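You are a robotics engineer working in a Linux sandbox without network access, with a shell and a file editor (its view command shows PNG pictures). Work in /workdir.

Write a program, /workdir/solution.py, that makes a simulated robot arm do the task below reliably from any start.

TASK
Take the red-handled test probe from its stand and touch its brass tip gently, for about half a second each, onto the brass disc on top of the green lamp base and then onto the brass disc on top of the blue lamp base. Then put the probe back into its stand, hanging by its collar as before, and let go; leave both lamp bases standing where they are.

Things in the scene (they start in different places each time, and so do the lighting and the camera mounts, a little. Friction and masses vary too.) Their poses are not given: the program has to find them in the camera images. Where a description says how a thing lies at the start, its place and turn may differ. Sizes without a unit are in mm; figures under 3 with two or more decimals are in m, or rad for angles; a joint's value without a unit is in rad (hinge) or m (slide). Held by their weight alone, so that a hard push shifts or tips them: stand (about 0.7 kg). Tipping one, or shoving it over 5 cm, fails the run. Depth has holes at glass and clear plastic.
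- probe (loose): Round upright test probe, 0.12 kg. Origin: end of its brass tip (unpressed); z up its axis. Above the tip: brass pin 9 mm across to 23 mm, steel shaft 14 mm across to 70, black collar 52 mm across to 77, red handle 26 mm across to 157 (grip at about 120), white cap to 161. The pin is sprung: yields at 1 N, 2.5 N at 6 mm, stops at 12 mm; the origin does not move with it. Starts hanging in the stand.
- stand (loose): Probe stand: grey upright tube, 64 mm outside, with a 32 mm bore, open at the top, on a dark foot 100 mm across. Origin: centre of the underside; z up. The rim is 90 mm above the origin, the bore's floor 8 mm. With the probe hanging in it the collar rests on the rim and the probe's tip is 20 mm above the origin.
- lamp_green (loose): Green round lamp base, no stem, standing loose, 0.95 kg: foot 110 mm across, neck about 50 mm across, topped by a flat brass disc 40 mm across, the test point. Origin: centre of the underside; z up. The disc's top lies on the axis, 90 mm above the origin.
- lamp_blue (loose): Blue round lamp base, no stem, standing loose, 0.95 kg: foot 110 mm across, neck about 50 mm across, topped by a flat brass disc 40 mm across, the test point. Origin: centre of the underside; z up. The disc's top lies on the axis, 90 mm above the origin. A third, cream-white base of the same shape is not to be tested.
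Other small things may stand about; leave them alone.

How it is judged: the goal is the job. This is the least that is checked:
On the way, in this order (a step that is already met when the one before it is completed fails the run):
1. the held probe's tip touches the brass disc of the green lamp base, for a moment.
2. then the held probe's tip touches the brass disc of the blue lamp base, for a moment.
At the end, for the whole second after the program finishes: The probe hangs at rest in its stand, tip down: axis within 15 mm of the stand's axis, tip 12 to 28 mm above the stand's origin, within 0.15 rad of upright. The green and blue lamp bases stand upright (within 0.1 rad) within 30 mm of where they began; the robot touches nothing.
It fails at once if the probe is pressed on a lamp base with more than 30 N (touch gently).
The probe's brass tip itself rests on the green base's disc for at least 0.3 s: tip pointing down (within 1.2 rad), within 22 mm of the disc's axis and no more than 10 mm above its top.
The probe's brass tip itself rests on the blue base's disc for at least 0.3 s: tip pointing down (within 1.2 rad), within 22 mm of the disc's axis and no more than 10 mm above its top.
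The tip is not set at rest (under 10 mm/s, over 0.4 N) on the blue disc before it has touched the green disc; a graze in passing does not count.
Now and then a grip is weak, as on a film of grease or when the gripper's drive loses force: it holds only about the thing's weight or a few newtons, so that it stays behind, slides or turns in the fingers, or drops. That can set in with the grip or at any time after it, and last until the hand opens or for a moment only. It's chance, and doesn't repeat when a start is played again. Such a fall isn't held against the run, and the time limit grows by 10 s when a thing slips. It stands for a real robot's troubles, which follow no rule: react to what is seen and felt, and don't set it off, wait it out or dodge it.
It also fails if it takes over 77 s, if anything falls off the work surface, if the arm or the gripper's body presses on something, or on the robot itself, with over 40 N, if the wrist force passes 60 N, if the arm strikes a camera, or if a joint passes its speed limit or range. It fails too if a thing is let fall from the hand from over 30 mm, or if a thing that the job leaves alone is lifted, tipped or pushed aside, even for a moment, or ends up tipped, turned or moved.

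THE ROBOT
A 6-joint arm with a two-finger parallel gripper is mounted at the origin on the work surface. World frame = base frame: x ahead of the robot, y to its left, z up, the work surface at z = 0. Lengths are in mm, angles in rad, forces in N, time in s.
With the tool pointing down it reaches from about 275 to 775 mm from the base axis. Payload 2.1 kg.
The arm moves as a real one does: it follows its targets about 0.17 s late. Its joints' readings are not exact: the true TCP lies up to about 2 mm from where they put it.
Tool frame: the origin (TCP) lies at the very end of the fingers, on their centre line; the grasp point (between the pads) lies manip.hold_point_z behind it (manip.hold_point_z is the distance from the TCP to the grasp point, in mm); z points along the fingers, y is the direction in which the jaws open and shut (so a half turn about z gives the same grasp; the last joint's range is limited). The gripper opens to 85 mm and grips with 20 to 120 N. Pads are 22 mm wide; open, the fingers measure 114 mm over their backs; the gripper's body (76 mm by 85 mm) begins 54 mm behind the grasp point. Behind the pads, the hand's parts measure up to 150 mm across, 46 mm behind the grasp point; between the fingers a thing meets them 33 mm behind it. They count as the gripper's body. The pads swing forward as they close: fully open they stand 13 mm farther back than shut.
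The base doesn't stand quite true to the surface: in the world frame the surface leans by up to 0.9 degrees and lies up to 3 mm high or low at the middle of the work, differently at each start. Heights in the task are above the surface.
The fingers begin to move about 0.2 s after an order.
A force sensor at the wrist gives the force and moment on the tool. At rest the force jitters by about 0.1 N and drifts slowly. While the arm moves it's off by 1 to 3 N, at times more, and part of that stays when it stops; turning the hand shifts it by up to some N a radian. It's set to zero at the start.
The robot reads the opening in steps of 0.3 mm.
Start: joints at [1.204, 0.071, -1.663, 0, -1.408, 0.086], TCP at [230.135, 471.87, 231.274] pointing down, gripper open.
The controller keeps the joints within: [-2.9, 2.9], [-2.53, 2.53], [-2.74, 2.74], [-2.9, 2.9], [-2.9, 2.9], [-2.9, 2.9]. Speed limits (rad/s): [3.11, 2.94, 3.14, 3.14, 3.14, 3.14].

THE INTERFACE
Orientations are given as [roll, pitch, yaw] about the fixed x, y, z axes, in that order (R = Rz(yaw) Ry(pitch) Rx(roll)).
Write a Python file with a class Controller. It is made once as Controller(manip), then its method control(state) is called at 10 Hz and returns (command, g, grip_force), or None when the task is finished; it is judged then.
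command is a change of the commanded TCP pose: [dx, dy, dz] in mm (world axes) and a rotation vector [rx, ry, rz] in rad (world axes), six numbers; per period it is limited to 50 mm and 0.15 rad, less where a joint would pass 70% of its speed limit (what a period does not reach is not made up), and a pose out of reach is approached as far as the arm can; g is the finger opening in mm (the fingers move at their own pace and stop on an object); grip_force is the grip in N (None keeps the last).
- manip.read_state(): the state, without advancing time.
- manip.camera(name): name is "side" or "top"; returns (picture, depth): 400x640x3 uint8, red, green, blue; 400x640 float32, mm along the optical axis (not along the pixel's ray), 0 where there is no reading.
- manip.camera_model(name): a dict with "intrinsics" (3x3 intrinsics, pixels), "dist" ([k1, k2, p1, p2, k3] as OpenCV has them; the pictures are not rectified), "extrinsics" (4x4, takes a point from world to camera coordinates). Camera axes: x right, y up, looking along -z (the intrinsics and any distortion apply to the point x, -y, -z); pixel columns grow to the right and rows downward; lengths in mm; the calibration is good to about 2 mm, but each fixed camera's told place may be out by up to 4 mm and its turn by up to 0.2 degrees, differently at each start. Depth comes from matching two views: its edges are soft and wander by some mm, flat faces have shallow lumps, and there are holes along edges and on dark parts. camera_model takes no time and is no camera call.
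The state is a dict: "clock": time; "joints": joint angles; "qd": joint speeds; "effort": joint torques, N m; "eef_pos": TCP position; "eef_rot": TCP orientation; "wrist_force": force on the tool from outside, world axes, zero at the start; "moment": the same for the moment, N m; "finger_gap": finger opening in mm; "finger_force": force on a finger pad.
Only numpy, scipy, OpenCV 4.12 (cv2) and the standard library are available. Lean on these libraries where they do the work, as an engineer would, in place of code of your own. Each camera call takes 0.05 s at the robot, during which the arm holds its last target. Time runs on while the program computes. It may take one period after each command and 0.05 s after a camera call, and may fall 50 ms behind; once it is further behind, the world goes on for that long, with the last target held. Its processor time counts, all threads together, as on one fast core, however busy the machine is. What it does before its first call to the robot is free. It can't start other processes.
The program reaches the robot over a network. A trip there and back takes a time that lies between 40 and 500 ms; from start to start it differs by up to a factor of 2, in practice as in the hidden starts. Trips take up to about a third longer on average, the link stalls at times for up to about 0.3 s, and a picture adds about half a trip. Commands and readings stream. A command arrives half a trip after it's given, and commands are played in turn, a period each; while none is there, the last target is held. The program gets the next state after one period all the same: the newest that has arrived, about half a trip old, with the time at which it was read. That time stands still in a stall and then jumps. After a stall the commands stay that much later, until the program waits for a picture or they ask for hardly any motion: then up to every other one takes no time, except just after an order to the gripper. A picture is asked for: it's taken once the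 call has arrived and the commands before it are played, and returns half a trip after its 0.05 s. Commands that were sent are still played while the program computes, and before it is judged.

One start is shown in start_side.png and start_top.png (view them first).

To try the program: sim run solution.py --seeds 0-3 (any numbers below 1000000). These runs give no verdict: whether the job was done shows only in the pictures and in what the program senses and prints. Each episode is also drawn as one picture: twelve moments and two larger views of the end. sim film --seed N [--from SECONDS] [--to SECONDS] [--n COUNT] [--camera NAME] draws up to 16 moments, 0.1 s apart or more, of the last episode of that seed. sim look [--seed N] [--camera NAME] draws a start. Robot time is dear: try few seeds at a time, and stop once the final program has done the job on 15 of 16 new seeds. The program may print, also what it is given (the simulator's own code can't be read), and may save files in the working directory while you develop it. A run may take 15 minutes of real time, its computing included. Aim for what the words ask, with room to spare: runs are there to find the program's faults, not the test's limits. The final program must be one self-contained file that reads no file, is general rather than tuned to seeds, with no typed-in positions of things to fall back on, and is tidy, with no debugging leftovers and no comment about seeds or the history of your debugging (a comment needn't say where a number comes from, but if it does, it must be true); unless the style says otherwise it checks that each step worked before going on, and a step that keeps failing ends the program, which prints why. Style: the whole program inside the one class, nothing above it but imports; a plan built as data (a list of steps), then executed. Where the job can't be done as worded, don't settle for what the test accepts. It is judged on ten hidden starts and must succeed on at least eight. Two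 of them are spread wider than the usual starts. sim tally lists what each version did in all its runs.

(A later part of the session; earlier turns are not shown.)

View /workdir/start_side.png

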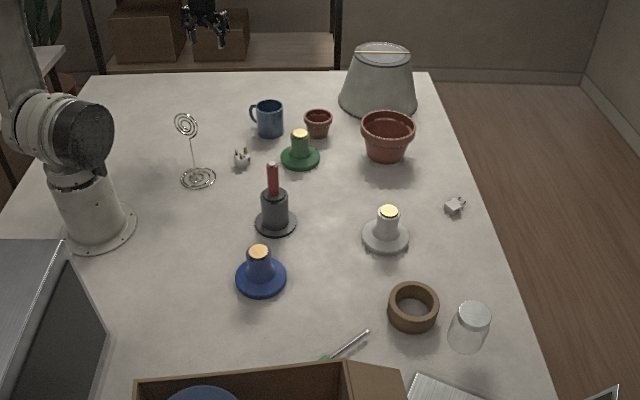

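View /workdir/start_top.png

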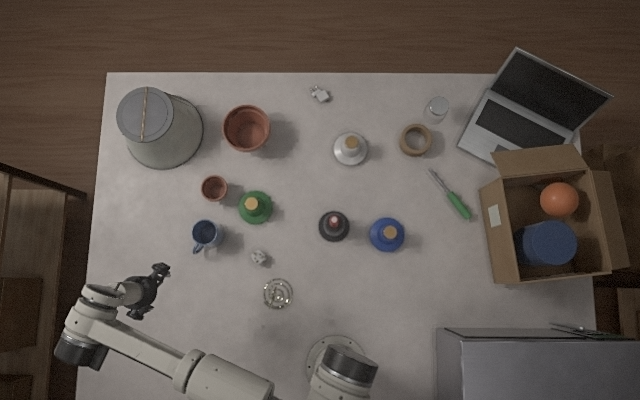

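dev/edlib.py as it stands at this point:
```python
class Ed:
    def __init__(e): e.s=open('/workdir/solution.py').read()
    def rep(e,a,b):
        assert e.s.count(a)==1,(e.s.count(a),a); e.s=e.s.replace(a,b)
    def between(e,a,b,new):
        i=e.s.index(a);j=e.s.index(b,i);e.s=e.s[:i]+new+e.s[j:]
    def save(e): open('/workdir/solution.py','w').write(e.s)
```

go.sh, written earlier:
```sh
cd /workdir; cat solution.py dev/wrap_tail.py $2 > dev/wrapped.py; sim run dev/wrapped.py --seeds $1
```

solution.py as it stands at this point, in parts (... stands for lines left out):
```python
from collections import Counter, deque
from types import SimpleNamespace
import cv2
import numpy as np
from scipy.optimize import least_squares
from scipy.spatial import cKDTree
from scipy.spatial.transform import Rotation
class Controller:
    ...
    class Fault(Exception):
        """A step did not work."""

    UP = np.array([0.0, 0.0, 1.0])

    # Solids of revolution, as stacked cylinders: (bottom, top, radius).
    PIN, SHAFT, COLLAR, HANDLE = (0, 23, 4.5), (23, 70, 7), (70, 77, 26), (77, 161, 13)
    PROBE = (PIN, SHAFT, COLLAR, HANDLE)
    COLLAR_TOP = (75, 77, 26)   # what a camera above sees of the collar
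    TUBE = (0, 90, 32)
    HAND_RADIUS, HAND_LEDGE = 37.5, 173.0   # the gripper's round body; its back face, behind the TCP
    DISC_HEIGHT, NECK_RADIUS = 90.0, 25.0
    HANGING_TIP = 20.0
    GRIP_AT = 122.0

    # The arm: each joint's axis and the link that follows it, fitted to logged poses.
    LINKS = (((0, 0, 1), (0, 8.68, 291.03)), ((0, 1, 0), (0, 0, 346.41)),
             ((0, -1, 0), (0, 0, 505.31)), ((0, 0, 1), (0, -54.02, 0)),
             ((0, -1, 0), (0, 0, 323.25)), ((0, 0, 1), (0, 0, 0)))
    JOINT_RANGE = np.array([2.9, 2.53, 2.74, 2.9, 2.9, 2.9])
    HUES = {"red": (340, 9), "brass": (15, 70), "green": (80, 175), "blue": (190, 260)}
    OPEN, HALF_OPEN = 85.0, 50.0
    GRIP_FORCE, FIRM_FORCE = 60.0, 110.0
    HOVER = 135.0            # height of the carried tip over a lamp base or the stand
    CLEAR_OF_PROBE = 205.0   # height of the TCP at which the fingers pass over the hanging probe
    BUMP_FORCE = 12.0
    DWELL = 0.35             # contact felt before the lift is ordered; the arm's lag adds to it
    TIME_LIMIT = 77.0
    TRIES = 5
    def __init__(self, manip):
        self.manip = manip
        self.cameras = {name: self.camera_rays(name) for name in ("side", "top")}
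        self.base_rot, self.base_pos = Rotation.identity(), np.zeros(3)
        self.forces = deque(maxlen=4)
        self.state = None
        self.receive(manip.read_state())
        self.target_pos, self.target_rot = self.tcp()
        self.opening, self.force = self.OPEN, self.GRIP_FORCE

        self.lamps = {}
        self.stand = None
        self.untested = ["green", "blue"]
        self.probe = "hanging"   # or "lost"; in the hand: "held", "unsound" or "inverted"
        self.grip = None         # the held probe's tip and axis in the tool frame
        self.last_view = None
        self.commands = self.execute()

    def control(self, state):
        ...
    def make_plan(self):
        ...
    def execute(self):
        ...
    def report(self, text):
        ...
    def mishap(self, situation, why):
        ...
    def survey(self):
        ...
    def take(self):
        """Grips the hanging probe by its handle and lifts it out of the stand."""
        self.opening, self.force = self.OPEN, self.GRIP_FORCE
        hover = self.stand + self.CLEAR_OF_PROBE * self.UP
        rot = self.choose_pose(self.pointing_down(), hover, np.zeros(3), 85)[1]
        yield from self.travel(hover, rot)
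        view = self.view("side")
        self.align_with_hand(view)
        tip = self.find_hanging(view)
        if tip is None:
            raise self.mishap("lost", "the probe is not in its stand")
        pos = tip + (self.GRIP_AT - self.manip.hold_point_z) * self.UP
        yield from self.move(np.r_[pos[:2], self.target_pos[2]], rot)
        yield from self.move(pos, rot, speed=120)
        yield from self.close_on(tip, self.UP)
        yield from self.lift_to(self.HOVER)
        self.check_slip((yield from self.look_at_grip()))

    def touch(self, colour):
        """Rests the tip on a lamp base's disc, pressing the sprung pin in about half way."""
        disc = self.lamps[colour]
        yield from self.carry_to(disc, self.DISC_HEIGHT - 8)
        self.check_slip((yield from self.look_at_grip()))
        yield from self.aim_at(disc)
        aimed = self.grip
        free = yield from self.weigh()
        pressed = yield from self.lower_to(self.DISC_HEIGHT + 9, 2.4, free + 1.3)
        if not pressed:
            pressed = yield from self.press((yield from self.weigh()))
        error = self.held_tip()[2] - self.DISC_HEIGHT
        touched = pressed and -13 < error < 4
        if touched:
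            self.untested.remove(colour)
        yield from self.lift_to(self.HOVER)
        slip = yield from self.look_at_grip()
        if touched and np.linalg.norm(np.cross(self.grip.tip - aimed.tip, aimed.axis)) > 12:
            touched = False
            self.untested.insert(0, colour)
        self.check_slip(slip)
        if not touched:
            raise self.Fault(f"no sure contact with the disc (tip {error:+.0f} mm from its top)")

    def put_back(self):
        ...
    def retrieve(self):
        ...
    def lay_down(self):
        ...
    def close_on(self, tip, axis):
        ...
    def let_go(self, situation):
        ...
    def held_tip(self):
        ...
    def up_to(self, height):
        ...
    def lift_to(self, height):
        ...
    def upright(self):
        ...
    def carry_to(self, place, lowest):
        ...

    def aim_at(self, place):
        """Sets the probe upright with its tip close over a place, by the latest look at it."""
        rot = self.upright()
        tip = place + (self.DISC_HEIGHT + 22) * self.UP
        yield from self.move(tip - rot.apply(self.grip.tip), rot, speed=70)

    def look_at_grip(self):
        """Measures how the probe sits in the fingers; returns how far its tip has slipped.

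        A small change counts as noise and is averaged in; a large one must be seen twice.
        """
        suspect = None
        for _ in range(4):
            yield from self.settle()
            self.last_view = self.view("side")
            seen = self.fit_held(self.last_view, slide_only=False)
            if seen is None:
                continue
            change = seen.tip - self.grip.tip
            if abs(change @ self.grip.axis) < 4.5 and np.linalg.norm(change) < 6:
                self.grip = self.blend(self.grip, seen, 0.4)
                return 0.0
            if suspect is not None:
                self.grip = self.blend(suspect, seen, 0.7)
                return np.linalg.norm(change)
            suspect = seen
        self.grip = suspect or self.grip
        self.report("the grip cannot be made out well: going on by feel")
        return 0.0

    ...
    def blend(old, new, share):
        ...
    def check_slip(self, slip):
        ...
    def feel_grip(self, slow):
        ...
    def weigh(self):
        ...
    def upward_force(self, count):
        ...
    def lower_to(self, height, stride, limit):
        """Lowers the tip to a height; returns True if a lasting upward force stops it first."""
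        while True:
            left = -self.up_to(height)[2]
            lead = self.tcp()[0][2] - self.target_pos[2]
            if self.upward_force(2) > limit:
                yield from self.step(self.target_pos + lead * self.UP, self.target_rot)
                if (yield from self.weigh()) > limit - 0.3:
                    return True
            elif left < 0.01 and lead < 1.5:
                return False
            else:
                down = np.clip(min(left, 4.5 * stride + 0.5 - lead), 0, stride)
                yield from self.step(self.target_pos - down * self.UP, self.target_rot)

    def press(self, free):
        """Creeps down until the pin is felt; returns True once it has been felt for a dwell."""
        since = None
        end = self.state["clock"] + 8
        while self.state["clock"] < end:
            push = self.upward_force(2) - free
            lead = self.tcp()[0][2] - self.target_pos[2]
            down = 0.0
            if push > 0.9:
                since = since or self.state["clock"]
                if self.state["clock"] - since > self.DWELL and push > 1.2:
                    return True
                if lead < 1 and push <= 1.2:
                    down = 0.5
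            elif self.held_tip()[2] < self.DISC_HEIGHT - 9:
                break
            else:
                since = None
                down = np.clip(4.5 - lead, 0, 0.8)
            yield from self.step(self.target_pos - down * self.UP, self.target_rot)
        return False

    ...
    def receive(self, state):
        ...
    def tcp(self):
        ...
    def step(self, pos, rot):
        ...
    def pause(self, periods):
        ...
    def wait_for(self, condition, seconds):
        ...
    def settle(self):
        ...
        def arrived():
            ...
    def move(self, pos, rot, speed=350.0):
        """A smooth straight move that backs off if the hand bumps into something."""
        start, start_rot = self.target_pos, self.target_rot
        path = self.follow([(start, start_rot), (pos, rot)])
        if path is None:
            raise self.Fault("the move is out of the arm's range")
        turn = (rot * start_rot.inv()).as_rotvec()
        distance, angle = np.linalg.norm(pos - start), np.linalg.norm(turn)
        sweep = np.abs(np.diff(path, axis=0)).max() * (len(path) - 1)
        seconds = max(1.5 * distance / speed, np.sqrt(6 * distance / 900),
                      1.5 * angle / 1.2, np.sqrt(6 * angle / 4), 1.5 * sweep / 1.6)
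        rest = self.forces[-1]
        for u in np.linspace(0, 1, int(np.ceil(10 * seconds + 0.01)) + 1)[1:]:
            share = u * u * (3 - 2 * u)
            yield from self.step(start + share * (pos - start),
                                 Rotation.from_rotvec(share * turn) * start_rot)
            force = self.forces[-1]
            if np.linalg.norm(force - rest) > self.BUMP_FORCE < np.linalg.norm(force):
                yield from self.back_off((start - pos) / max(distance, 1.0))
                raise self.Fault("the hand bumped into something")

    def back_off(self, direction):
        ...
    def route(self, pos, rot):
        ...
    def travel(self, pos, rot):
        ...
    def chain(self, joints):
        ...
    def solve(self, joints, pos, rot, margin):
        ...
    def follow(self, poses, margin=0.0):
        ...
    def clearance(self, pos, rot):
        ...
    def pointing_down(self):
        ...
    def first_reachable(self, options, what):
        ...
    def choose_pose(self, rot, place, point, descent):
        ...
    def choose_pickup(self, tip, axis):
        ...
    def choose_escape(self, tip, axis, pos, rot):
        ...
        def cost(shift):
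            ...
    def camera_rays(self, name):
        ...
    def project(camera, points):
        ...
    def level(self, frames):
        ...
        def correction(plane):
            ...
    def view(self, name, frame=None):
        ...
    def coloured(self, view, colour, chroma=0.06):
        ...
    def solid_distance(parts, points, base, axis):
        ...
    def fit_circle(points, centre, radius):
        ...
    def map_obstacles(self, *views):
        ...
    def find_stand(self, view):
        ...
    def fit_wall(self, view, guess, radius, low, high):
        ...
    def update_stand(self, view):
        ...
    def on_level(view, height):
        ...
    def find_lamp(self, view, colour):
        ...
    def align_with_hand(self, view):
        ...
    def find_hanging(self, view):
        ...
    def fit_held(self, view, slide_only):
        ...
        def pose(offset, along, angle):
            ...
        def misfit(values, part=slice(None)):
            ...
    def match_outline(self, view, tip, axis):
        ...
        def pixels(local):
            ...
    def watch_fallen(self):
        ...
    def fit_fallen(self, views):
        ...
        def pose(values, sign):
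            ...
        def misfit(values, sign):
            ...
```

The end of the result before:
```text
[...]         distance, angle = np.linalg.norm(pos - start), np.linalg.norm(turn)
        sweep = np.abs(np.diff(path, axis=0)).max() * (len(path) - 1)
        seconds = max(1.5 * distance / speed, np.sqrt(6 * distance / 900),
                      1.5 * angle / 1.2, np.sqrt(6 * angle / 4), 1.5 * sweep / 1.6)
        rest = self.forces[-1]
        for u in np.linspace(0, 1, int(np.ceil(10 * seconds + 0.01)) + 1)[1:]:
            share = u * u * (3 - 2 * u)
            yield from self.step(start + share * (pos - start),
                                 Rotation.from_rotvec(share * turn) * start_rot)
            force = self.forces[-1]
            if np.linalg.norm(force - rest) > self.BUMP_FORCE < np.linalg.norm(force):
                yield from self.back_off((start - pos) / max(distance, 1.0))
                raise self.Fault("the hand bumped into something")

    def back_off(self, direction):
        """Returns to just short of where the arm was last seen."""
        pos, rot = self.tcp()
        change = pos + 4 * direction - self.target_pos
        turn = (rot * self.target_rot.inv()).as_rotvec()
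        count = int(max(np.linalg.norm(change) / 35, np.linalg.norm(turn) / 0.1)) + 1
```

```bash
cd /workdir; cat > dev/ed7.py <<'E'
from edlib import Ed
e=Ed()
e.rep('''        self.stand = None
''','''        self.stand = self.obstacles = self.home = None
''')
e.rep("if np.linalg.norm(force - rest) > self.BUMP_FORCE < np.linalg.norm(force):","if min(np.linalg.norm(force - rest), np.linalg.norm(force)) > self.BUMP_FORCE:")
e.rep('''stops it first."""
        while True:
''','''stops it first."""
        end = self.state["clock"] + 12
        while self.state["clock"] < end:
''')
e.rep('''                yield from self.step(self.target_pos - down * self.UP, self.target_rot)

    def press''','''                yield from self.step(self.target_pos - down * self.UP, self.target_rot)
        raise self.Fault("the hand does not come down")

    def press''')
e.rep("    HAND_RADIUS, HAND_LEDGE = 37.5, 173.0   # the gripper's round body; its back face, behind the TCP\n","    HAND_RADIUS = 37.5          # of the gripper's round body\n    HAND_LEDGE = 173.0          # from the TCP to that body's back face\n")
e.rep("    COLLAR_TOP = (75, 77, 26)   #","    COLLAR_TOP = (75, 77, 26)   #")
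e.save()
E
python3 dev/ed7.py; awk 'length>100{print FILENAME": "FNR}' solution.py; sed -n '470,900p' solution.py; sim run solution.py --seeds 200-205
```

```text
solution.py: 585
        pos, rot = self.tcp()
        change = pos + 4 * direction - self.target_pos
        turn = (rot * self.target_rot.inv()).as_rotvec()
        count = int(max(np.linalg.norm(change) / 35, np.linalg.norm(turn) / 0.1)) + 1
        for _ in range(count):
            yield from self.step(self.target_pos + change / count,
                                 Rotation.from_rotvec(turn / count) * self.target_rot)
        yield from self.settle()

    def route(self, pos, rot):
        """Waypoints to a pose: up, across above whatever lies on the way, and down."""
        first, first_rot = self.target_pos, self.target_rot
        across = (pos - first)[:2]
        if np.linalg.norm(across) < 15 and (rot * first_rot.inv()).magnitude() < 0.2:
            return [(first, first_rot), (pos, rot)]
        offsets = self.obstacles[:, :2] - first[:2]
        along = np.clip(offsets @ across / max(across @ across, 1.0), 0, 1)
        aside = np.linalg.norm(offsets - along[:, None] * across, axis=1)
        heights = self.obstacles[:, 2]
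        level = heights[aside < 90].max(initial=0) + 25
        if self.grip is not None:
            below = heights[aside < 45].max(initial=0) + 35
            level = max(level, below + np.linalg.norm(self.grip.tip))
        else:
            level = max(level, self.CLEAR_OF_PROBE)
        poses = [(first, first_rot)]
        if first[2] < level - 3:
            poses.append((np.r_[first[:2], level], first_rot))
        if pos[2] < level - 3:
            poses.append((np.r_[pos[:2], level], rot))
        return poses + [(pos, rot)]

    def travel(self, pos, rot):
        for waypoint in self.route(pos, rot)[1:]:
            yield from self.move(*waypoint)
        yield from self.settle()

    # ------------------------------------------------- kinematics and clearance

    def chain(self, joints):
        """The joints' axes and places, the TCP, and the tool's rotation matrix."""
        pos, rot = self.base_pos, self.base_rot.as_matrix()
        axes, places = [], []
        for angle, (axis, link) in zip(joints, self.LINKS):
            axes.append(rot @ axis)
            places.append(pos)
            rot = rot @ cv2.Rodrigues(np.multiply(axis, angle))[0]
            pos = pos + rot @ link
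        return np.array(axes), np.array(places), pos, rot * [-1, -1, 1]

    def solve(self, joints, pos, rot, margin):
        """Joint angles for a pose near the given ones; None near a limit or a singularity."""
        for _ in range(12):
            axes, places, now, now_rot = self.chain(joints)
            error = np.r_[pos - now, 300 * cv2.Rodrigues(rot @ now_rot.T)[0].ravel()]
            if np.abs(error).max() < 0.3:
                usable = ((np.abs(joints) < self.JOINT_RANGE - 0.04 - margin).all()
                          and np.abs(joints[[2, 4]]).min() > 0.12 + 2 * margin)
                return joints if usable else None
            jacobian = np.hstack([np.cross(axes, now - places), 300 * axes]).T
            joints = joints + np.clip(np.linalg.lstsq(jacobian, error, rcond=None)[0], -0.4, 0.4)
        return None

    def follow(self, poses, margin=0.0):
        """The joint path along straight moves through the poses, or None if there is none."""
        path = [self.solve(np.array(self.state["joints"]), poses[0][0], poses[0][1].as_matrix(), 0)]
        for (start, start_rot), (end, end_rot) in zip(poses, poses[1:]):
            turn = (end_rot * start_rot.inv()).as_rotvec()
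            count = int(max(np.linalg.norm(end - start) / 50, np.linalg.norm(turn) / 0.15)) + 1
            shares = np.arange(1, count + 1)[:, None] / count
            rots = (Rotation.from_rotvec(shares * turn) * start_rot).as_matrix()
            for pos, rot in zip(start + shares * (end - start), rots):
                if path[-1] is None:
                    return None
                path.append(self.solve(path[-1], pos, rot, margin))
        return None if path[-1] is None else np.array(path)

    def clearance(self, pos, rot):
        """The least distance from the half-open hand and the wrist to an obstacle."""
        local = np.abs(rot.inv().apply(self.obstacles - pos) - [0, 0, 1000])
        x, y, behind = local[:, 0], local[:, 1], local[:, 2] - 1000
        radius = np.hypot(x, y)
        parts = ((np.maximum(x - 12, y - 39), 0, 50), (np.maximum(x - 20, y - 70), 50, 120),
                 (radius - 45, 72, 270), (radius - 110, 270, 390))
        return min(np.maximum(side, np.maximum(front - behind, behind - back)).min(initial=99)
                   for side, front, back in parts)

    def pointing_down(self):
        """The hand's orientation, nearest to its present one, with the fingers pointing down."""
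        fingers = self.target_rot.apply(self.UP)
        return Rotation.align_vectors([-self.UP], [fingers])[0] * self.target_rot

    def first_reachable(self, options, what):
        """The pose of the cheapest (cost, pose, waypoints) option that the arm can follow."""
        options.sort(key=lambda option: option[0])
        for margin in (0.15, 0.04):
            for _, pose, waypoints in options:
                if self.follow(self.route(*waypoints[0]) + waypoints[1:], margin) is not None:
                    return pose
        raise self.Fault(f"the hand cannot reach {what} freely")

    def choose_pose(self, rot, place, point, descent):
        """A pose that puts a point of the tool at a place and leaves room to go down from there,
        found by turning rot about the vertical. The jaws should face the side camera, which
        then sees any slip in profile, and the hand should not lean into its view."""
        sight = (place - self.cameras["side"].origin)[:2]
        sight /= np.linalg.norm(sight)
        options = []
        for turn in np.radians(np.arange(-180, 180, 15)):
            option = Rotation.from_rotvec(turn * self.UP) * rot
            pos = place - option.apply(point)
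            lowest = pos - descent * self.UP
            jaws, fingers = option.apply([[0, 1, 0], [0, 0, 1]])[:, :2] @ sight
            room = self.clearance(lowest, option)
            cost = (max(np.arccos(min(abs(jaws), 1.0)) - 0.25, 0) + 2 * max(fingers, 0)
                    + 0.15 * (option * self.target_rot.inv()).magnitude() + 0.05 * max(20 - room, 0))
            if room > 3:
                options.append((cost, (pos, option), [(pos, option), (lowest, option)]))
        return self.first_reachable(options, "the place")

    def choose_pickup(self, tip, axis):
        """A clear, reachable grasp on a fallen probe. The hand leans toward the handle's end
        as far as it can, so that it need not lie flat once the probe is upright."""
        heading = np.r_[axis[:2], 0.0] / np.linalg.norm(axis[:2])
        jaws = np.cross(self.UP, heading)
        slope = np.arcsin(axis[2])
        options = []
        for lean in np.radians([45, 35, 25, 15, 5, -5, -20, -35, -50]):
            skew = np.pi / 2 - slope - lean
            fingers = -np.cos(lean) * self.UP - np.sin(lean) * heading
            for along in (self.GRIP_AT, 104, 140):
                pos = tip + along * axis + self.manip.hold_point_z * fingers
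                pos[2] = max(pos[2], 5 + 11 * abs(np.sin(lean)))
                rots = [Rotation.from_matrix(np.c_[np.cross(side, fingers), side, fingers])
                        for side in (jaws, -jaws)]
                room = min(self.clearance(pos - back * fingers, rots[0]) for back in (0, 35, 70))
                cost = (abs(skew) + (skew > np.pi / 2) + 0.1 * max(12 - room, 0)
                        + 0.005 * abs(along - self.GRIP_AT))
                for rot in rots if room > -2 else ():
                    turn = (rot * self.target_rot.inv()).magnitude()
                    waypoints = [(pos - 70 * fingers, rot), (pos, rot), (np.r_[pos[:2], 240], rot)]
                    options.append((cost + 0.05 * turn, (pos, rot), waypoints))
        return self.first_reachable(options, "the fallen probe")

    def choose_escape(self, tip, axis, pos, rot):
        """A first shift for a fallen probe after which it can be lifted past its neighbours."""
        body = tip + np.outer([0, 20, 40, 60, 74, 100, 130, 155], axis)
        radii = np.array([5, 7, 7, 7, 26, 13, 13, 13])
        aside = np.cross(self.UP, axis)
        shifts = [0 * axis, 25 * aside, -25 * aside, 40 * axis, 80 * axis, -30 * axis]
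        tree = cKDTree(self.obstacles)

        def cost(shift):
            path = np.vstack([np.outer([0.3, 0.6, 1], shift),
                              shift + np.outer(np.arange(12, 121, 12), self.UP)])
            gaps = tree.query(body + path[:, None])[0] - radii
            return (np.maximum(6 - gaps, 0).sum() + 0.1 * np.linalg.norm(shift)
                    + 10 * max(3 - self.clearance(pos + shift, rot), 0))

        return min((np.r_[shift[:2], max(shift[2], 0) + 6] for shift in shifts), key=cost)

    # --------------------------------------------------------------- cameras

    def camera_rays(self, name):
        """A camera's place and, for each pixel, the ray that one mm of depth spans."""
        model = self.manip.camera_model(name)
        pixels = np.mgrid[:640, :400].T.reshape(-1, 1, 2).astype(float)
        flat = cv2.undistortPoints(pixels, np.asarray(model["intrinsics"]),
                                   np.asarray(model["dist"])).reshape(400, 640, 2)
        pose = np.linalg.inv(model["extrinsics"])
        rays = np.dstack([flat[..., 0], -flat[..., 1], -np.ones((400, 640))]) @ pose[:3, :3].T
        return SimpleNamespace(origin=pose[:3, 3].copy(), axes=pose[:3, :3], rays=rays,
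                               model=model, white=None)

    @staticmethod
    def project(camera, points):
        local = (points - camera.origin) @ camera.axes * [1, -1, -1]
        return cv2.projectPoints(local, np.zeros(3), np.zeros(3), camera.model["intrinsics"],
                                 camera.model["dist"])[0].reshape(-1, 2)

    def level(self, frames):
        """Fits the work surface in each camera and moves cameras and arm into the table frame."""
        pivot = np.array([500.0, 0.0, 0.0])
        planes = []
        for name, (picture, depth) in frames.items():
            camera = self.cameras[name]
            points = camera.origin + camera.rays[::3, ::3] * depth[::3, ::3, None] - pivot
            near = (np.abs(points) < [300, 420, 25]).all(axis=2)
            points, colours = points[near], picture[::3, ::3][near]
            if len(points) < 500:
                raise self.Fault(f"the {name} camera does not see the work surface")
            terms = np.c_[points[:, :2], np.ones(len(points))]
            flat = np.ones(len(points), bool)
            for tolerance in (12, 8, 6, 6):
                plane = np.linalg.lstsq(terms[flat], points[flat, 2], rcond=None)[0]
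                flat = np.abs(terms @ plane - points[:, 2]) < tolerance
            camera.white = np.median(colours[flat], axis=0).astype(np.float32)
            planes.append(plane)

        def correction(plane):
            rot = Rotation.from_rotvec([-plane[1], plane[0], 0])
            return rot, pivot - rot.apply(pivot + plane[2] * self.UP)

        for name, plane in zip(frames, planes):
            camera = self.cameras[name]
            rot, shift = correction(plane)
            camera.origin = rot.apply(camera.origin) + shift
            camera.axes = rot.as_matrix() @ camera.axes
            camera.rays = camera.rays @ rot.as_matrix().T
        rot, shift = correction(np.mean(planes, axis=0))
        self.base_rot, self.base_pos = rot * self.base_rot, rot.apply(self.base_pos) + shift
        self.target_pos, self.target_rot = rot.apply(self.target_pos) + shift, rot * self.target_rot

    def view(self, name, frame=None):
        """A picture as points in the table frame, with white-balanced colours."""
        picture, depth = frame or self.manip.camera(name)
        camera = self.cameras[name]
        picture = picture / camera.white
        hue, saturation, value = cv2.split(cv2.cvtColor(picture, cv2.COLOR_RGB2HSV))
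        edge = cv2.morphologyEx(depth, cv2.MORPH_GRADIENT, np.ones((3, 3), np.uint8))
        return SimpleNamespace(camera=camera, points=camera.origin + camera.rays * depth[..., None],
                               valid=depth > 0, smooth=(depth > 0) & (edge < 35),
                               picture=picture, hue=hue, chroma=saturation * value, value=value)

    def coloured(self, view, colour, chroma=0.06):
        low, high = self.HUES[colour]
        return ((view.hue - low + 360) % 360 < (high - low) % 360) & (view.chroma > chroma)

    @staticmethod
    def solid_distance(parts, points, base, axis):
        """Signed distance from points to the surface of a solid of revolution."""
        offsets = points - base
        height = np.sum(offsets * axis, axis=-1)
        radius = np.sqrt(np.maximum(np.sum(offsets * offsets, axis=-1) - height ** 2, 0))
        return np.min([np.maximum(radius - r, np.maximum(low - height, height - high))
                       for low, high, r in parts], axis=0)

    @staticmethod
    def fit_circle(points, centre, radius):
        return least_squares(lambda c: np.linalg.norm(points[:, :2] - c, axis=1) - radius,
                             centre[:2], loss="cauchy", f_scale=2.0).x

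    def map_obstacles(self, *views):
        """Keeps points of all that stands on the surface, other than the arm and the probe."""
        clouds = []
        for view in views:
            raised = (view.valid & (view.points[..., 2] > 9)).astype(np.uint8)
            keep = cv2.medianBlur(raised, 3) & raised > 0
            clouds.append(view.points[keep & (view.smooth | (view.camera is self.cameras["top"]))])
        points = np.vstack(clouds)
        points = points[(np.linalg.norm(points[:, :2], axis=1) < 1050) & (points[:, 2] < 450)]
        cells = np.floor(points / 6).astype(np.int64) @ [1, 1000, 1000000]
        points = points[np.unique(cells, return_index=True)[1]]
        _, places, pos, _ = self.chain(self.state["joints"])
        joints = np.vstack([places, pos])
        arm = np.linspace(joints[:-1], joints[1:], 12).reshape(-1, 3)
        own = cKDTree(arm).query(points)[0] < 135
        probe = (np.linalg.norm((points - self.stand)[:, :2], axis=1) < 50) & (points[:, 2] > 92)
        self.obstacles = points[~own & ~probe]

    def find_stand(self, view):
        """Places the stand below the reddest spot that has the shape of a hanging handle."""
        height = view.points[..., 2]
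        red = view.smooth & (height > 115) & (height < 180) & self.coloured(view, "red", 0.03)
        places, weights = view.points[red] * [1, 1, 0], view.chroma[red]
        for _ in range(4):
            if len(places) < 20:
                break
            groups = cKDTree(places).query_ball_point(places, 20)
            group = max(groups, key=lambda members: weights[members].sum())
            face = places[group].mean(axis=0)
            away = (face - view.camera.origin) * [1, 1, 0]
            self.stand = face + 0.7 * self.HANDLE[2] * away / np.linalg.norm(away)
            if self.find_hanging(view) is not None:
                return
            others = np.linalg.norm(places - face, axis=1) > 40
            places, weights = places[others], weights[others]
        raise self.Fault("the probe is not in sight")

    def fit_wall(self, view, guess, radius, low, high):
        """The foot of an upright cylinder near a guess, or None if its wall is mostly hidden."""
        points = view.points[view.smooth]
        points = points[(points[:, 2] > low) & (points[:, 2] < high)]
        centre = guess[:2]
        for margin in (20, 6):
            wall = points[np.linalg.norm(points[:, :2] - centre, axis=1) < radius + margin]
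            if len(wall) < 60:
                return None
            centre = self.fit_circle(wall, centre, radius)
        sides = np.percentile(wall[:, 0] - centre[0], [10, 90]) / radius
        return np.r_[centre, 0.0] if sides[0] < -0.4 and sides[1] > 0.4 else None

    def update_stand(self, view):
        stand = self.fit_wall(view, self.stand, self.TUBE[2], 30, 80)
        if stand is not None:
            self.stand = stand

    @staticmethod
    def on_level(view, height):
        """Where each pixel's ray meets a level plane."""
        origin, rays = view.camera.origin, view.camera.rays
        return origin + rays * ((height - origin[2]) / rays[..., 2:])

    def find_lamp(self, view, colour):
        """The origin of a lamp base: a brass disc above a low, wide foot of the given colour."""
        heights = cv2.medianBlur(view.points[..., 2].astype(np.float32), 3)
        tops = (np.abs(heights - self.DISC_HEIGHT) < 14).astype(np.uint8)
        tops = cv2.morphologyEx(tops, cv2.MORPH_OPEN,
                                cv2.getStructuringElement(cv2.MORPH_ELLIPSE, (9, 9)))
        _, _, stats, centres = cv2.connectedComponentsWithStats(tops)
        places = self.on_level(view, self.DISC_HEIGHT)
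        tint = view.chroma * self.coloured(view, colour, 0.0)
        brass = self.coloured(view, "brass")
        best, most = None, 0.02
        for column, row in centres[1:][stats[1:, cv2.CC_STAT_AREA] < 600].round().astype(int):
            window = np.s_[max(row - 35, 0):row + 35, max(column - 35, 0):column + 35]
            centre = places[row, column]
            radius = np.linalg.norm((view.points[window] - centre)[..., :2], axis=2)
            foot = (radius > 33) & (radius < 50) & (heights[window] < 45)
            disc = brass[window] & (np.linalg.norm(places[window] - centre, axis=2) < 30)
            has_disc = disc.sum() > 80
            strength = tint[window][foot].sum() / max(foot.sum(), 300) * (1 if has_disc else 0.4)
            if strength > most:
                best, most = places[window][disc].mean(axis=0) if has_disc else centre, strength
        if best is None:
            raise self.Fault(f"the {colour} lamp base is not in sight")
        return np.r_[best[:2], 0.0]

    def align_with_hand(self, view):
        """Corrects the arm's place in the table frame by where the gripper's body is seen."""
        pos, rot = self.tcp()
        points = view.points[view.smooth]
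        local = rot.inv().apply(points[np.linalg.norm(points - pos, axis=1) < 200] - pos)
        behind = -local[:, 2] - self.HAND_LEDGE
        wall = local[(np.hypot(local[:, 0], local[:, 1]) < 55) & (behind > -34) & (behind < -10)]
        if len(wall) < 60:
            return
        centre = self.fit_circle(wall, np.zeros(2), self.HAND_RADIUS)
        radius = np.linalg.norm(local[:, :2] - centre, axis=1)
        ledge = behind[(radius > 27) & (radius < 34) & (np.abs(behind) < 10)]
        shift = rot.apply([*centre, -np.median(ledge) if len(ledge) > 25 else 0.0])
        if np.linalg.norm(shift) < 16:
            self.base_pos = self.base_pos + shift
            self.target_pos = self.target_pos + shift

    def find_hanging(self, view):
        """The tip of the probe if it hangs upright in the stand, else None."""
        self.update_stand(view)
        height = view.points[..., 2]
        column = (view.smooth & (height > 108) & (height < 190)
                  & (np.linalg.norm((view.points - self.stand)[..., :2], axis=2) < 32))
        if column.sum() < 50:
            return None
        handle = view.points[column & (view.chroma > 0.5 * np.median(view.chroma[column]))]
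        centre = self.fit_circle(handle, self.stand, self.HANDLE[2])
        astray = np.abs(np.linalg.norm(handle[:, :2] - centre, axis=1) - self.HANDLE[2])
        low, high = np.percentile(handle[:, 2], [3, 97])
        if (low > 120 or not 150 < high < 185 or np.median(astray) > 3
                or np.linalg.norm(centre - self.stand[:2]) > 14):
            return None
        return np.r_[centre, self.HANGING_TIP]

    def fit_held(self, view, slide_only):
        """The probe's tip and axis in the tool frame, or None if the view does not show it.

        Between the pads it can only shift and turn in the tool's x-z plane. Depth is poor on
        the thin shaft, so the shaft's points are put where their rays meet that plane.
        """
        pos, rot = self.tcp()
        height = view.points[..., 2]
        seen = view.valid & (height > self.TUBE[1] + 6) & (height < pos[2] + 80)
        seen[seen] = np.linalg.norm(view.points[seen] - pos, axis=1) < 175
        points = rot.inv().apply(view.points[seen] - pos)
        red = self.coloured(view, "red")[seen]
        outside = (points[:, 2] > 4) | ((np.abs(points[:, 0]) > 26) & (points[:, 2] > -45))
        keep = (np.abs(points[:, 1]) < 35) & (outside | red)
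        points, red = points[keep], red[keep]
        if len(points) < 40:
            return None
        rays = points - rot.inv().apply(view.camera.origin - pos)
        rays /= np.linalg.norm(rays, axis=1)[:, None]
        slid = np.clip(-points[:, 1] / rays[:, 1], -20, 6)
        flat = points + slid[:, None] * rays
        grasp = np.array([0, 0, -self.manip.hold_point_z])

        def pose(offset, along, angle):
            zero = np.zeros_like(angle)
            axis = np.stack([np.sin(angle), zero, -np.cos(angle)], axis=-1)
            normal = np.stack([np.cos(angle), zero, np.sin(angle)], axis=-1)
            return grasp + offset[..., None] * normal - along[..., None] * axis, axis

        def misfit(values, part=slice(None)):
            tip, axis = pose(*np.asarray(values)[..., None])
            handle = self.solid_distance([self.HANDLE], points[part], tip, axis)
            body = self.solid_distance([self.COLLAR_TOP, self.HANDLE], points[part], tip, axis)
            shaft = self.solid_distance([(0, 70, 0)], flat[part], tip, axis)
            return np.where(red[part], np.abs(handle), np.minimum(np.abs(body), 0.3 * shaft + 0.5))

        angle = np.arctan2(self.grip.axis[0], -self.grip.axis[2])
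        from_grasp = self.grip.tip - grasp
        offset = from_grasp @ [np.cos(angle), 0, np.sin(angle)]
        offsets = [offset] if slide_only else np.arange(-18, 19, 6.0)
        angles = [angle] if slide_only else angle + np.arange(-1.2, 1.21, 0.12)
        grid = np.array(np.meshgrid(offsets, np.arange(90, 176, 5.0), angles)).reshape(3, -1)
        sample = slice(None, None, len(points) // 120 + 1)
        values = grid[:, np.minimum(misfit(grid, sample), 6).sum(axis=1).argmin()]
        free = np.array([not slide_only, True, not slide_only]) * [1, 1, 0.01]
        change = least_squares(lambda c: np.r_[misfit(values + free * c), 0.05 * c], np.zeros(3),
                               loss="cauchy", f_scale=2.0, max_nfev=25).x
        tip, axis = pose(*(np.array(value) for value in values + free * change))
        collar = np.abs(self.solid_distance([self.COLLAR_TOP], points, tip, axis)) < 3
        if collar.sum() < 25 or np.mean(misfit(values + free * change) < 4) < 0.55:
            return None
        if not slide_only:
            tip, axis = self.match_outline(view, tip, axis)
        return SimpleNamespace(tip=tip, axis=axis)

    def match_outline(self, view, tip, axis):
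        """Refines a held probe's pose so that the outline of its pin, shaft and collar lies on
        edges of the colour picture, which are sharper than those of the depth picture."""
        pos, rot = self.tcp()
        eye = rot.inv().apply(view.camera.origin - pos) - tip
        side = np.cross(axis, eye)
        side /= np.linalg.norm(side)
        front = np.cross(side, axis)
        outline = []
        for flank in (side, -side):
            outline += [(height, self.PIN[2] * flank, flank) for height in range(4, 22, 2)]
            outline += [(height, self.SHAFT[2] * flank, flank) for height in range(26, 44, 2)]
            for angle in np.radians(range(40, 101, 6)):
                spoke = np.cos(angle) * front + np.sin(angle) * flank
seed 200: ran (33.16 s, 0.51 s of it while the program computed)
  peaks (forces smoothed over 0.04 s; joint_speed as a share of its limit): {'wrist_N': 10.15, 'joint_speed': 0.23}
  printed:
      0.1 s  survey done
      7.5 s  take done
     14.2 s  touch green done
     21.9 s  touch blue done
     31.6 s  put_back done
     31.6 s  job done
seed 201: ran (34.93 s, 0.54 s of it while the program computed)
  peaks (forces smoothed over 0.04 s; joint_speed as a share of its limit): {'wrist_N': 11.54, 'joint_speed': 0.27}
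  printed:
      0.1 s  survey done
      8.4 s  take done
     16.0 s  touch green done
     23.8 s  touch blue done
     33.4 s  put_back done
     33.4 s  job done
seed 202: ran (33.93 s, 0.47 s of it while the program computed)
  peaks (forces smoothed over 0.04 s; joint_speed as a share of its limit): {'wrist_N': 11.21, 'joint_speed': 0.27}
  printed:
      0.1 s  survey done
      8.0 s  take done
     15.1 s  touch green done
     22.4 s  touch blue done
     32.4 s  put_back done
     32.4 s  job done
seed 203: ran (36.0 s, 0.5 s of it while the program computed)
  peaks (forces smoothed over 0.04 s; joint_speed as a share of its limit): {'wrist_N': 10.79, 'joint_speed': 0.22}
  printed:
      0.1 s  survey done
      7.9 s  take done
     15.8 s  touch green done
     24.8 s  touch blue done
     34.4 s  put_back done
     34.4 s  job done
seed 204: ran (33.23 s, 0.43 s of it while the program computed)
  peaks (forces smoothed over 0.04 s; joint_speed as a share of its limit): {'wrist_N': 11.12, 'joint_speed': 0.24}
  printed:
      0.1 s  survey done
      7.3 s  take done
     14.2 s  touch green done
     21.8 s  touch blue done
     31.6 s  put_back done
     31.6 s  job done
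seed 205: ran (34.03 s, 0.38 s of it while the program computed)
  peaks (forces smoothed over 0.04 s; joint_speed as a share of its limit): {'wrist_N': 11.1, 'joint_speed': 0.26}
  printed:
      0.1 s  survey done
      7.7 s  take done
     14.7 s  touch green done
     22.6 s  touch blue done
     32.5 s  put_back done
     32.5 s  job done
seed 200 drawn, picture: /workdir/pics/film_60_200.png
seed 201 drawn, picture: /workdir/pics/film_60_201.png
seed 202 drawn, picture: /workdir/pics/film_60_202.png
seed 203 drawn, picture: /workdir/pics/film_60_203.png
seed 204 drawn, picture: /workdir/pics/film_60_204.png
seed 205 drawn, picture: /workdir/pics/film_60_205.png
6 run
```

```bash
cd /workdir; cat > dev/ed8.py <<'E'
from edlib import Ed
e=Ed()
e.rep('''        local = np.abs(rot.inv().apply(self.obstacles - pos) - [0, 0, 1000])
        x, y, behind = local[:, 0], local[:, 1], local[:, 2] - 1000
        radius = np.hypot(x, y)
''','''        local = rot.inv().apply(self.obstacles - pos)
        x, y, behind = np.abs(local[:, 0]), np.abs(local[:, 1]), -local[:, 2]
        radius = np.hypot(x, y)
        # Fingers, knuckles, body and wrist: (distance from the part's side, its front, its back).
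''')
e.rep('''            cost = (max(np.arccos(min(abs(jaws), 1.0)) - 0.25, 0) + 2 * max(fingers, 0)
                    + 0.15 * (option * self.target_rot.inv()).magnitude() + 0.05 * max(20 - room, 0))
''','''            askew = np.arccos(min(abs(jaws), 1.0))
            cost = (max(askew - 0.25, 0) + 2 * max(fingers, 0) + 0.05 * max(20 - room, 0)
                    + 0.15 * (option * self.target_rot.inv()).magnitude())
''')
e.rep("keep = cv2.medianBlur(raised, 3) & raised > 0","keep = (cv2.medianBlur(raised, 3) & raised) > 0")
e.save()
E
python3 dev/ed8.py; cat > dev/slide.py <<'E'

    def receive(s,st):
        if getattr(s,'t0',None) and s.grip is not None and st['finger_gap']>20: st=dict(st,finger_force=max(st['finger_force'],58.))
        super().receive(st)
    def meddle(s,r):
        if not hasattr(s,'t0'): s.t0=None;s.left=0
        if s.t0 is None and s.probe=='held' and len(s.untested)==1 and s.state['clock']>0 and np.linalg.norm((s.tcp()[0]-s.lamps['green'])[:2])>25:
            s.t0=s.state['clock'];s.left=1;print('   SLIDE',s.t0)
        if s.left>0: s.left-=1; return r[0],27.,r[2]
        return r
E
sh dev/go.sh 16-17 dev/slide.py
```

```text
seed 16: ran (56.86 s, 0.83 s of it while the program computed)
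  peaks (forces smoothed over 0.04 s; joint_speed as a share of its limit): {'wrist_N': 14.11, 'joint_speed': 0.37}
  printed:
         hanging [509.5  24.7  20. ] [510.4  23.7   0. ]
      0.1 s  survey done
         hand [-0.7 -0.8 -0.2]
         hanging [512.   24.7  20. ] [509.7  23.6   0. ]
         grip [ -0.2  -0.  103.6] 0.0 -> (array([ -2.,   0., 104.]), '0.3') 
      7.6 s  take done
         grip [ -0.9   0.  103.8] 0.2 -> (array([ -2. ,   0. , 104.9]), '-0.4') 
         press True 2.4 N [387.5 278.7  86.5]
         grip [ -1.4   0.  104.2] -0.1 -> (array([ -2.4,   0. , 105.2]), '-0.3') 
     14.9 s  touch green done
       SLIDE 15.8167
     16.4 s  touch blue failed: the probe has left the fingers
         hanging None [512.   23.4   0. ]
         hanging None [512.1  22.8   0. ]
         fallen (array([303.7,  40.5,  34.9]), array([ 93.9, -30.9, -14.9]))
         fallen (array([304. ,  38. ,  36.5]), array([ 94.2, -29.1, -16.9]))
         grip [-101.8    0.    -2. ] 57.1 -> (array([-103.4,    0. ,   -2.1]), '57.1') 
     33.8 s  retrieve done
         grip [-102.4    0.    -2.1] 57.1 -> (array([-103.9,    0. ,   -5.1]), '57.2') 
         press True 2.3 N [ 498.  -112.8   86.5]
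         grip [-103.     0.    -3.3] 57.1 -> (array([-104.2,    0. ,   -5.3]), '57.2') 
     43.2 s  touch blue done
         grip [-103.5    0.    -4.1] 57.2 -> (array([-103.8,    0. ,   -4. ]), '57.2') 
         grip [-103.6    0.    -4.1] 57.2 -> (array([-104.3,    0. ,   -4. ]), '57.2') slide
         hanging [512.2  20.6  20. ] [511.7  23.2   0. ]
     55.2 s  put_back done
     55.2 s  job done
    saved 19
seed 17: ran (54.76 s, 0.74 s of it while the program computed)
  peaks (forces smoothed over 0.04 s; joint_speed as a share of its limit): {'wrist_N': 11.07, 'joint_speed': 0.48}
  printed:
         hanging [440.2   4.5  20. ] [440.7   3.4   0. ]
      0.1 s  survey done
         hand [-1.2  2.   0.3]
         hanging [440.6   4.4  20. ] [441.1   3.5   0. ]
         grip [ -0.4   0.  103.7] 0.1 -> (array([  0.3,   0. , 103.1]), '-0.4') 
      8.0 s  take done
         grip [ -0.1   0.  103.5] -0.1 -> (array([  0.2,   0. , 102.4]), '1.6') 
         press True 2.0 N [ 482.2 -174.    84.9]
         grip [  0.    0.  103.1] 0.5 -> (array([  0.2,   0. , 102.3]), '1.7') 
     15.6 s  touch green done
       SLIDE 16.4667
     17.1 s  touch blue failed: the probe has left the fingers
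         hanging None [439.9   2.9   0. ]
         hanging None [440.9   3.9   0. ]
         fallen (array([304.6, 291.1,  36.1]), array([ 74.9, -64.3, -15.6]))
         fallen (array([305.4, 292.8,  33.6]), array([ 74. , -66. , -13.3]))
         grip [90.4 -0.  61.7] -45.5 -> (array([94.1,  0. , 56.6]), '-46.5') 
         grip [90.4 -0.  61.7] -45.5 -> (array([93.7,  0. , 57.3]), '-46.5') 
     34.7 s  retrieve done
         grip [91.7  0.  59.9] -45.9 -> (array([95.8,  0. , 58.7]), '-46.7') 
         press True 2.2 N [533.2 244.1  85. ]
         grip [93.3  0.  59.4] -46.2 -> (array([93. ,  0. , 61.2]), '-45.6') 
     42.7 s  touch blue done
         grip [93.2  0.  60.1] -46.0 -> (array([94.1,  0. , 57.1]), '-46.5') 
         grip [93.6  0.  58.9] -46.2 -> (array([92.9,  0. , 58.4]), '-46.2') slide
         hanging [444.2   4.2  20. ] [439.9   4.3   0. ]
     53.2 s  put_back done
     53.2 s  job done
    saved 18
seed 16 drawn, picture: /workdir/pics/film_62_16.png
seed 17 drawn, picture: /workdir/pics/film_62_17.png
2 run
```

```bash
cd /workdir; cat > dev/ed9.py <<'E'
from edlib import Ed
e=Ed()
e.rep("def look_at_grip(self):","def look_at_grip(self, weight=0.4):")
e.rep("self.blend(self.grip, seen, 0.4)","self.blend(self.grip, seen, weight)")
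e.rep('''            yield from self.look_at_grip()
            self.probe = "held"''','''            yield from self.look_at_grip(weight=1.0)
            self.probe = "held"''')
e.save()
E
python3 dev/ed9.py; cat > dev/slide.py <<'E'

    def close_on(s,tip,axis):
        if hasattr(s,'did'):
            yield from super().close_on(tip,axis); return
        s.did=1; up,ang=(35,0.) if s.stand[0]>480 else (15,.35)
        print('   SECRET',up,ang)
        R=s.target_rot*Rotation.from_rotvec([0,ang,0]); g=s.target_pos+[0,0,18.7+up]
        yield from s.move(g+R.apply([0,0,18.7]),R,speed=80)
        yield from super().close_on(tip,axis)
        s.grip=SimpleNamespace(tip=np.array([0,0,103.5]),axis=np.array([0,0,-1.]))
        yield from s.move(s.target_pos+[0,0,115-up],s.target_rot,speed=140)
        s.lift_to=lambda h:(delattr(s,'lift_to'),s.pause(1))[1]
E
sh dev/go.sh 16-17 dev/slide.py
```

```text
seed 16: ran (47.29 s, 0.62 s of it while the program computed)
  peaks (forces smoothed over 0.04 s; joint_speed as a share of its limit): {'wrist_N': 10.04, 'joint_speed': 0.25}
  printed:
         hanging [509.2  24.3  20. ] [509.9  22.5   0. ]
      0.1 s  survey done
         hand [ 0.2 -1.4  0.4]
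         hanging [510.1  24.4  20. ] [510.8  24.2   0. ]
       SECRET 35 0.0
         grip [  0.    0.  103.5] 0.0 -> (array([ -1. ,   0. , 137.7]), '1.3') 
         grip [  0.    0.  103.5] 0.0 -> (array([ -0.5,   0. , 137.8]), '0.8') 
      7.9 s  take failed: the probe has slipped by 34 mm
         grip [ -0.7   0.  137.8] 0.9 -> (array([ -0.9,   0. , 136.9]), '1.4') 
         grip [ -0.8   0.  137.4] 1.1 -> (array([ -0.8,   0. , 139.2]), '1.1') slide
         hanging [508.9  24.5  20. ] [510.3  23.5   0. ]
     15.6 s  put_back done
         hand [-0.3  0.4 -0.1]
         hanging [510.3  24.3  20. ] [512.   23.7   0. ]
         grip [ -0.2  -0.  103.6] 0.0 -> (array([ -0.4,   0. , 103.6]), '0.7') 
     20.6 s  take done
         grip [ -0.3   0.  103.6] 0.3 -> (array([  0.4,   0. , 105.1]), '-0.5') 
         press True 2.1 N [386.  279.9  85.7]
         grip [ -0.    0.  104.2] -0.0 -> (array([ -0.5,   0. , 103.6]), '0.2') 
     28.0 s  touch green done
         grip [ -0.2   0.  104. ] 0.1 -> (array([  1.3,   0. , 103.1]), '-1.1') 
         press True 1.6 N [ 496.6 -114.    86.5]
         grip [  0.4   0.  103.6] -0.4 -> (array([  1.2,   0. , 102.3]), '-0.5') 
     36.0 s  touch blue done
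         grip [  0.7   0.  103.1] -0.4 -> (array([  1.5,   0. , 104.1]), '-0.0') 
         grip [  1.    0.  103.5] -0.3 -> (array([  1. ,   0. , 104.7]), '-0.3') slide
         hanging [509.5  24.5  20. ] [509.3  23.7   0. ]
     45.7 s  put_back done
     45.7 s  job done
    saved 20
seed 17: ran (49.62 s, 0.71 s of it while the program computed)
  peaks (forces smoothed over 0.04 s; joint_speed as a share of its limit): {'wrist_N': 11.26, 'joint_speed': 0.26}
  printed:
         hanging [441.1   3.2  20. ] [440.7   3.7   0. ]
      0.1 s  survey done
         hand [-1.1  1.9 -0.1]
         hanging [441.7   3.5  20. ] [440.4   2.7   0. ]
       SECRET 15 0.35
         grip [  0.    0.  103.5] 0.0 -> (array([-48.1,   0. , 108.1]), '20.3') 
         grip [  0.    0.  103.5] 0.0 -> (array([-47.2,   0. , 108.8]), '19.6') 
      8.6 s  take failed: the probe has slipped by 47 mm
         grip [-47.5   0.  108.6] 19.8 -> (array([-47.6,   0. , 109. ]), '20.0') 
         grip [-47.5   0.  108.8] 19.9 -> (array([-47.6,   0. , 109.1]), '19.9') slide
         hanging [441.6   3.8  20. ] [441.1   3.6   0. ]
     16.8 s  put_back done
         hand [0.  0.2 1.9]
         hanging [440.5   4.5  20. ] [440.2   3.1   0. ]
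         grip [ -0.4  -0.  103.7] 0.1 -> (array([  1.3,   0. , 102.1]), '-0.9') 
     22.5 s  take done
         grip [  0.3   0.  103.1] -0.3 -> (array([  1.,   0., 102.]), '0.9') 
         press True 1.7 N [ 482.1 -174.1   87.3]
         grip [  0.6   0.  102.6] 0.2 -> (array([  0.9,   0. , 103.3]), '0.4') 
     29.7 s  touch green done
         grip [  0.7   0.  102.9] 0.3 -> (array([  3.1,   0. , 105.6]), '-2.3') 
         press True 1.9 N [533.9 244.9  86.5]
         grip [  1.7   0.  104. ] -0.7 -> (array([  3.9,   0. , 105.8]), '-3.1') 
     37.6 s  touch blue done
         grip [  2.5   0.  104.7] -1.7 -> (array([  1.5,   0. , 103.5]), '-1.0') 
         grip [  2.1   0.  104.2] -1.4 -> (array([  2.1,   0. , 102.9]), '-1.4') slide
         hanging [442.2   5.4  20. ] [440.9   3.6   0. ]
     48.0 s  put_back done
     48.0 s  job done
    saved 21
seed 16 drawn, picture: /workdir/pics/film_64_16.png
seed 17 drawn, picture: /workdir/pics/film_64_17.png
2 run
```

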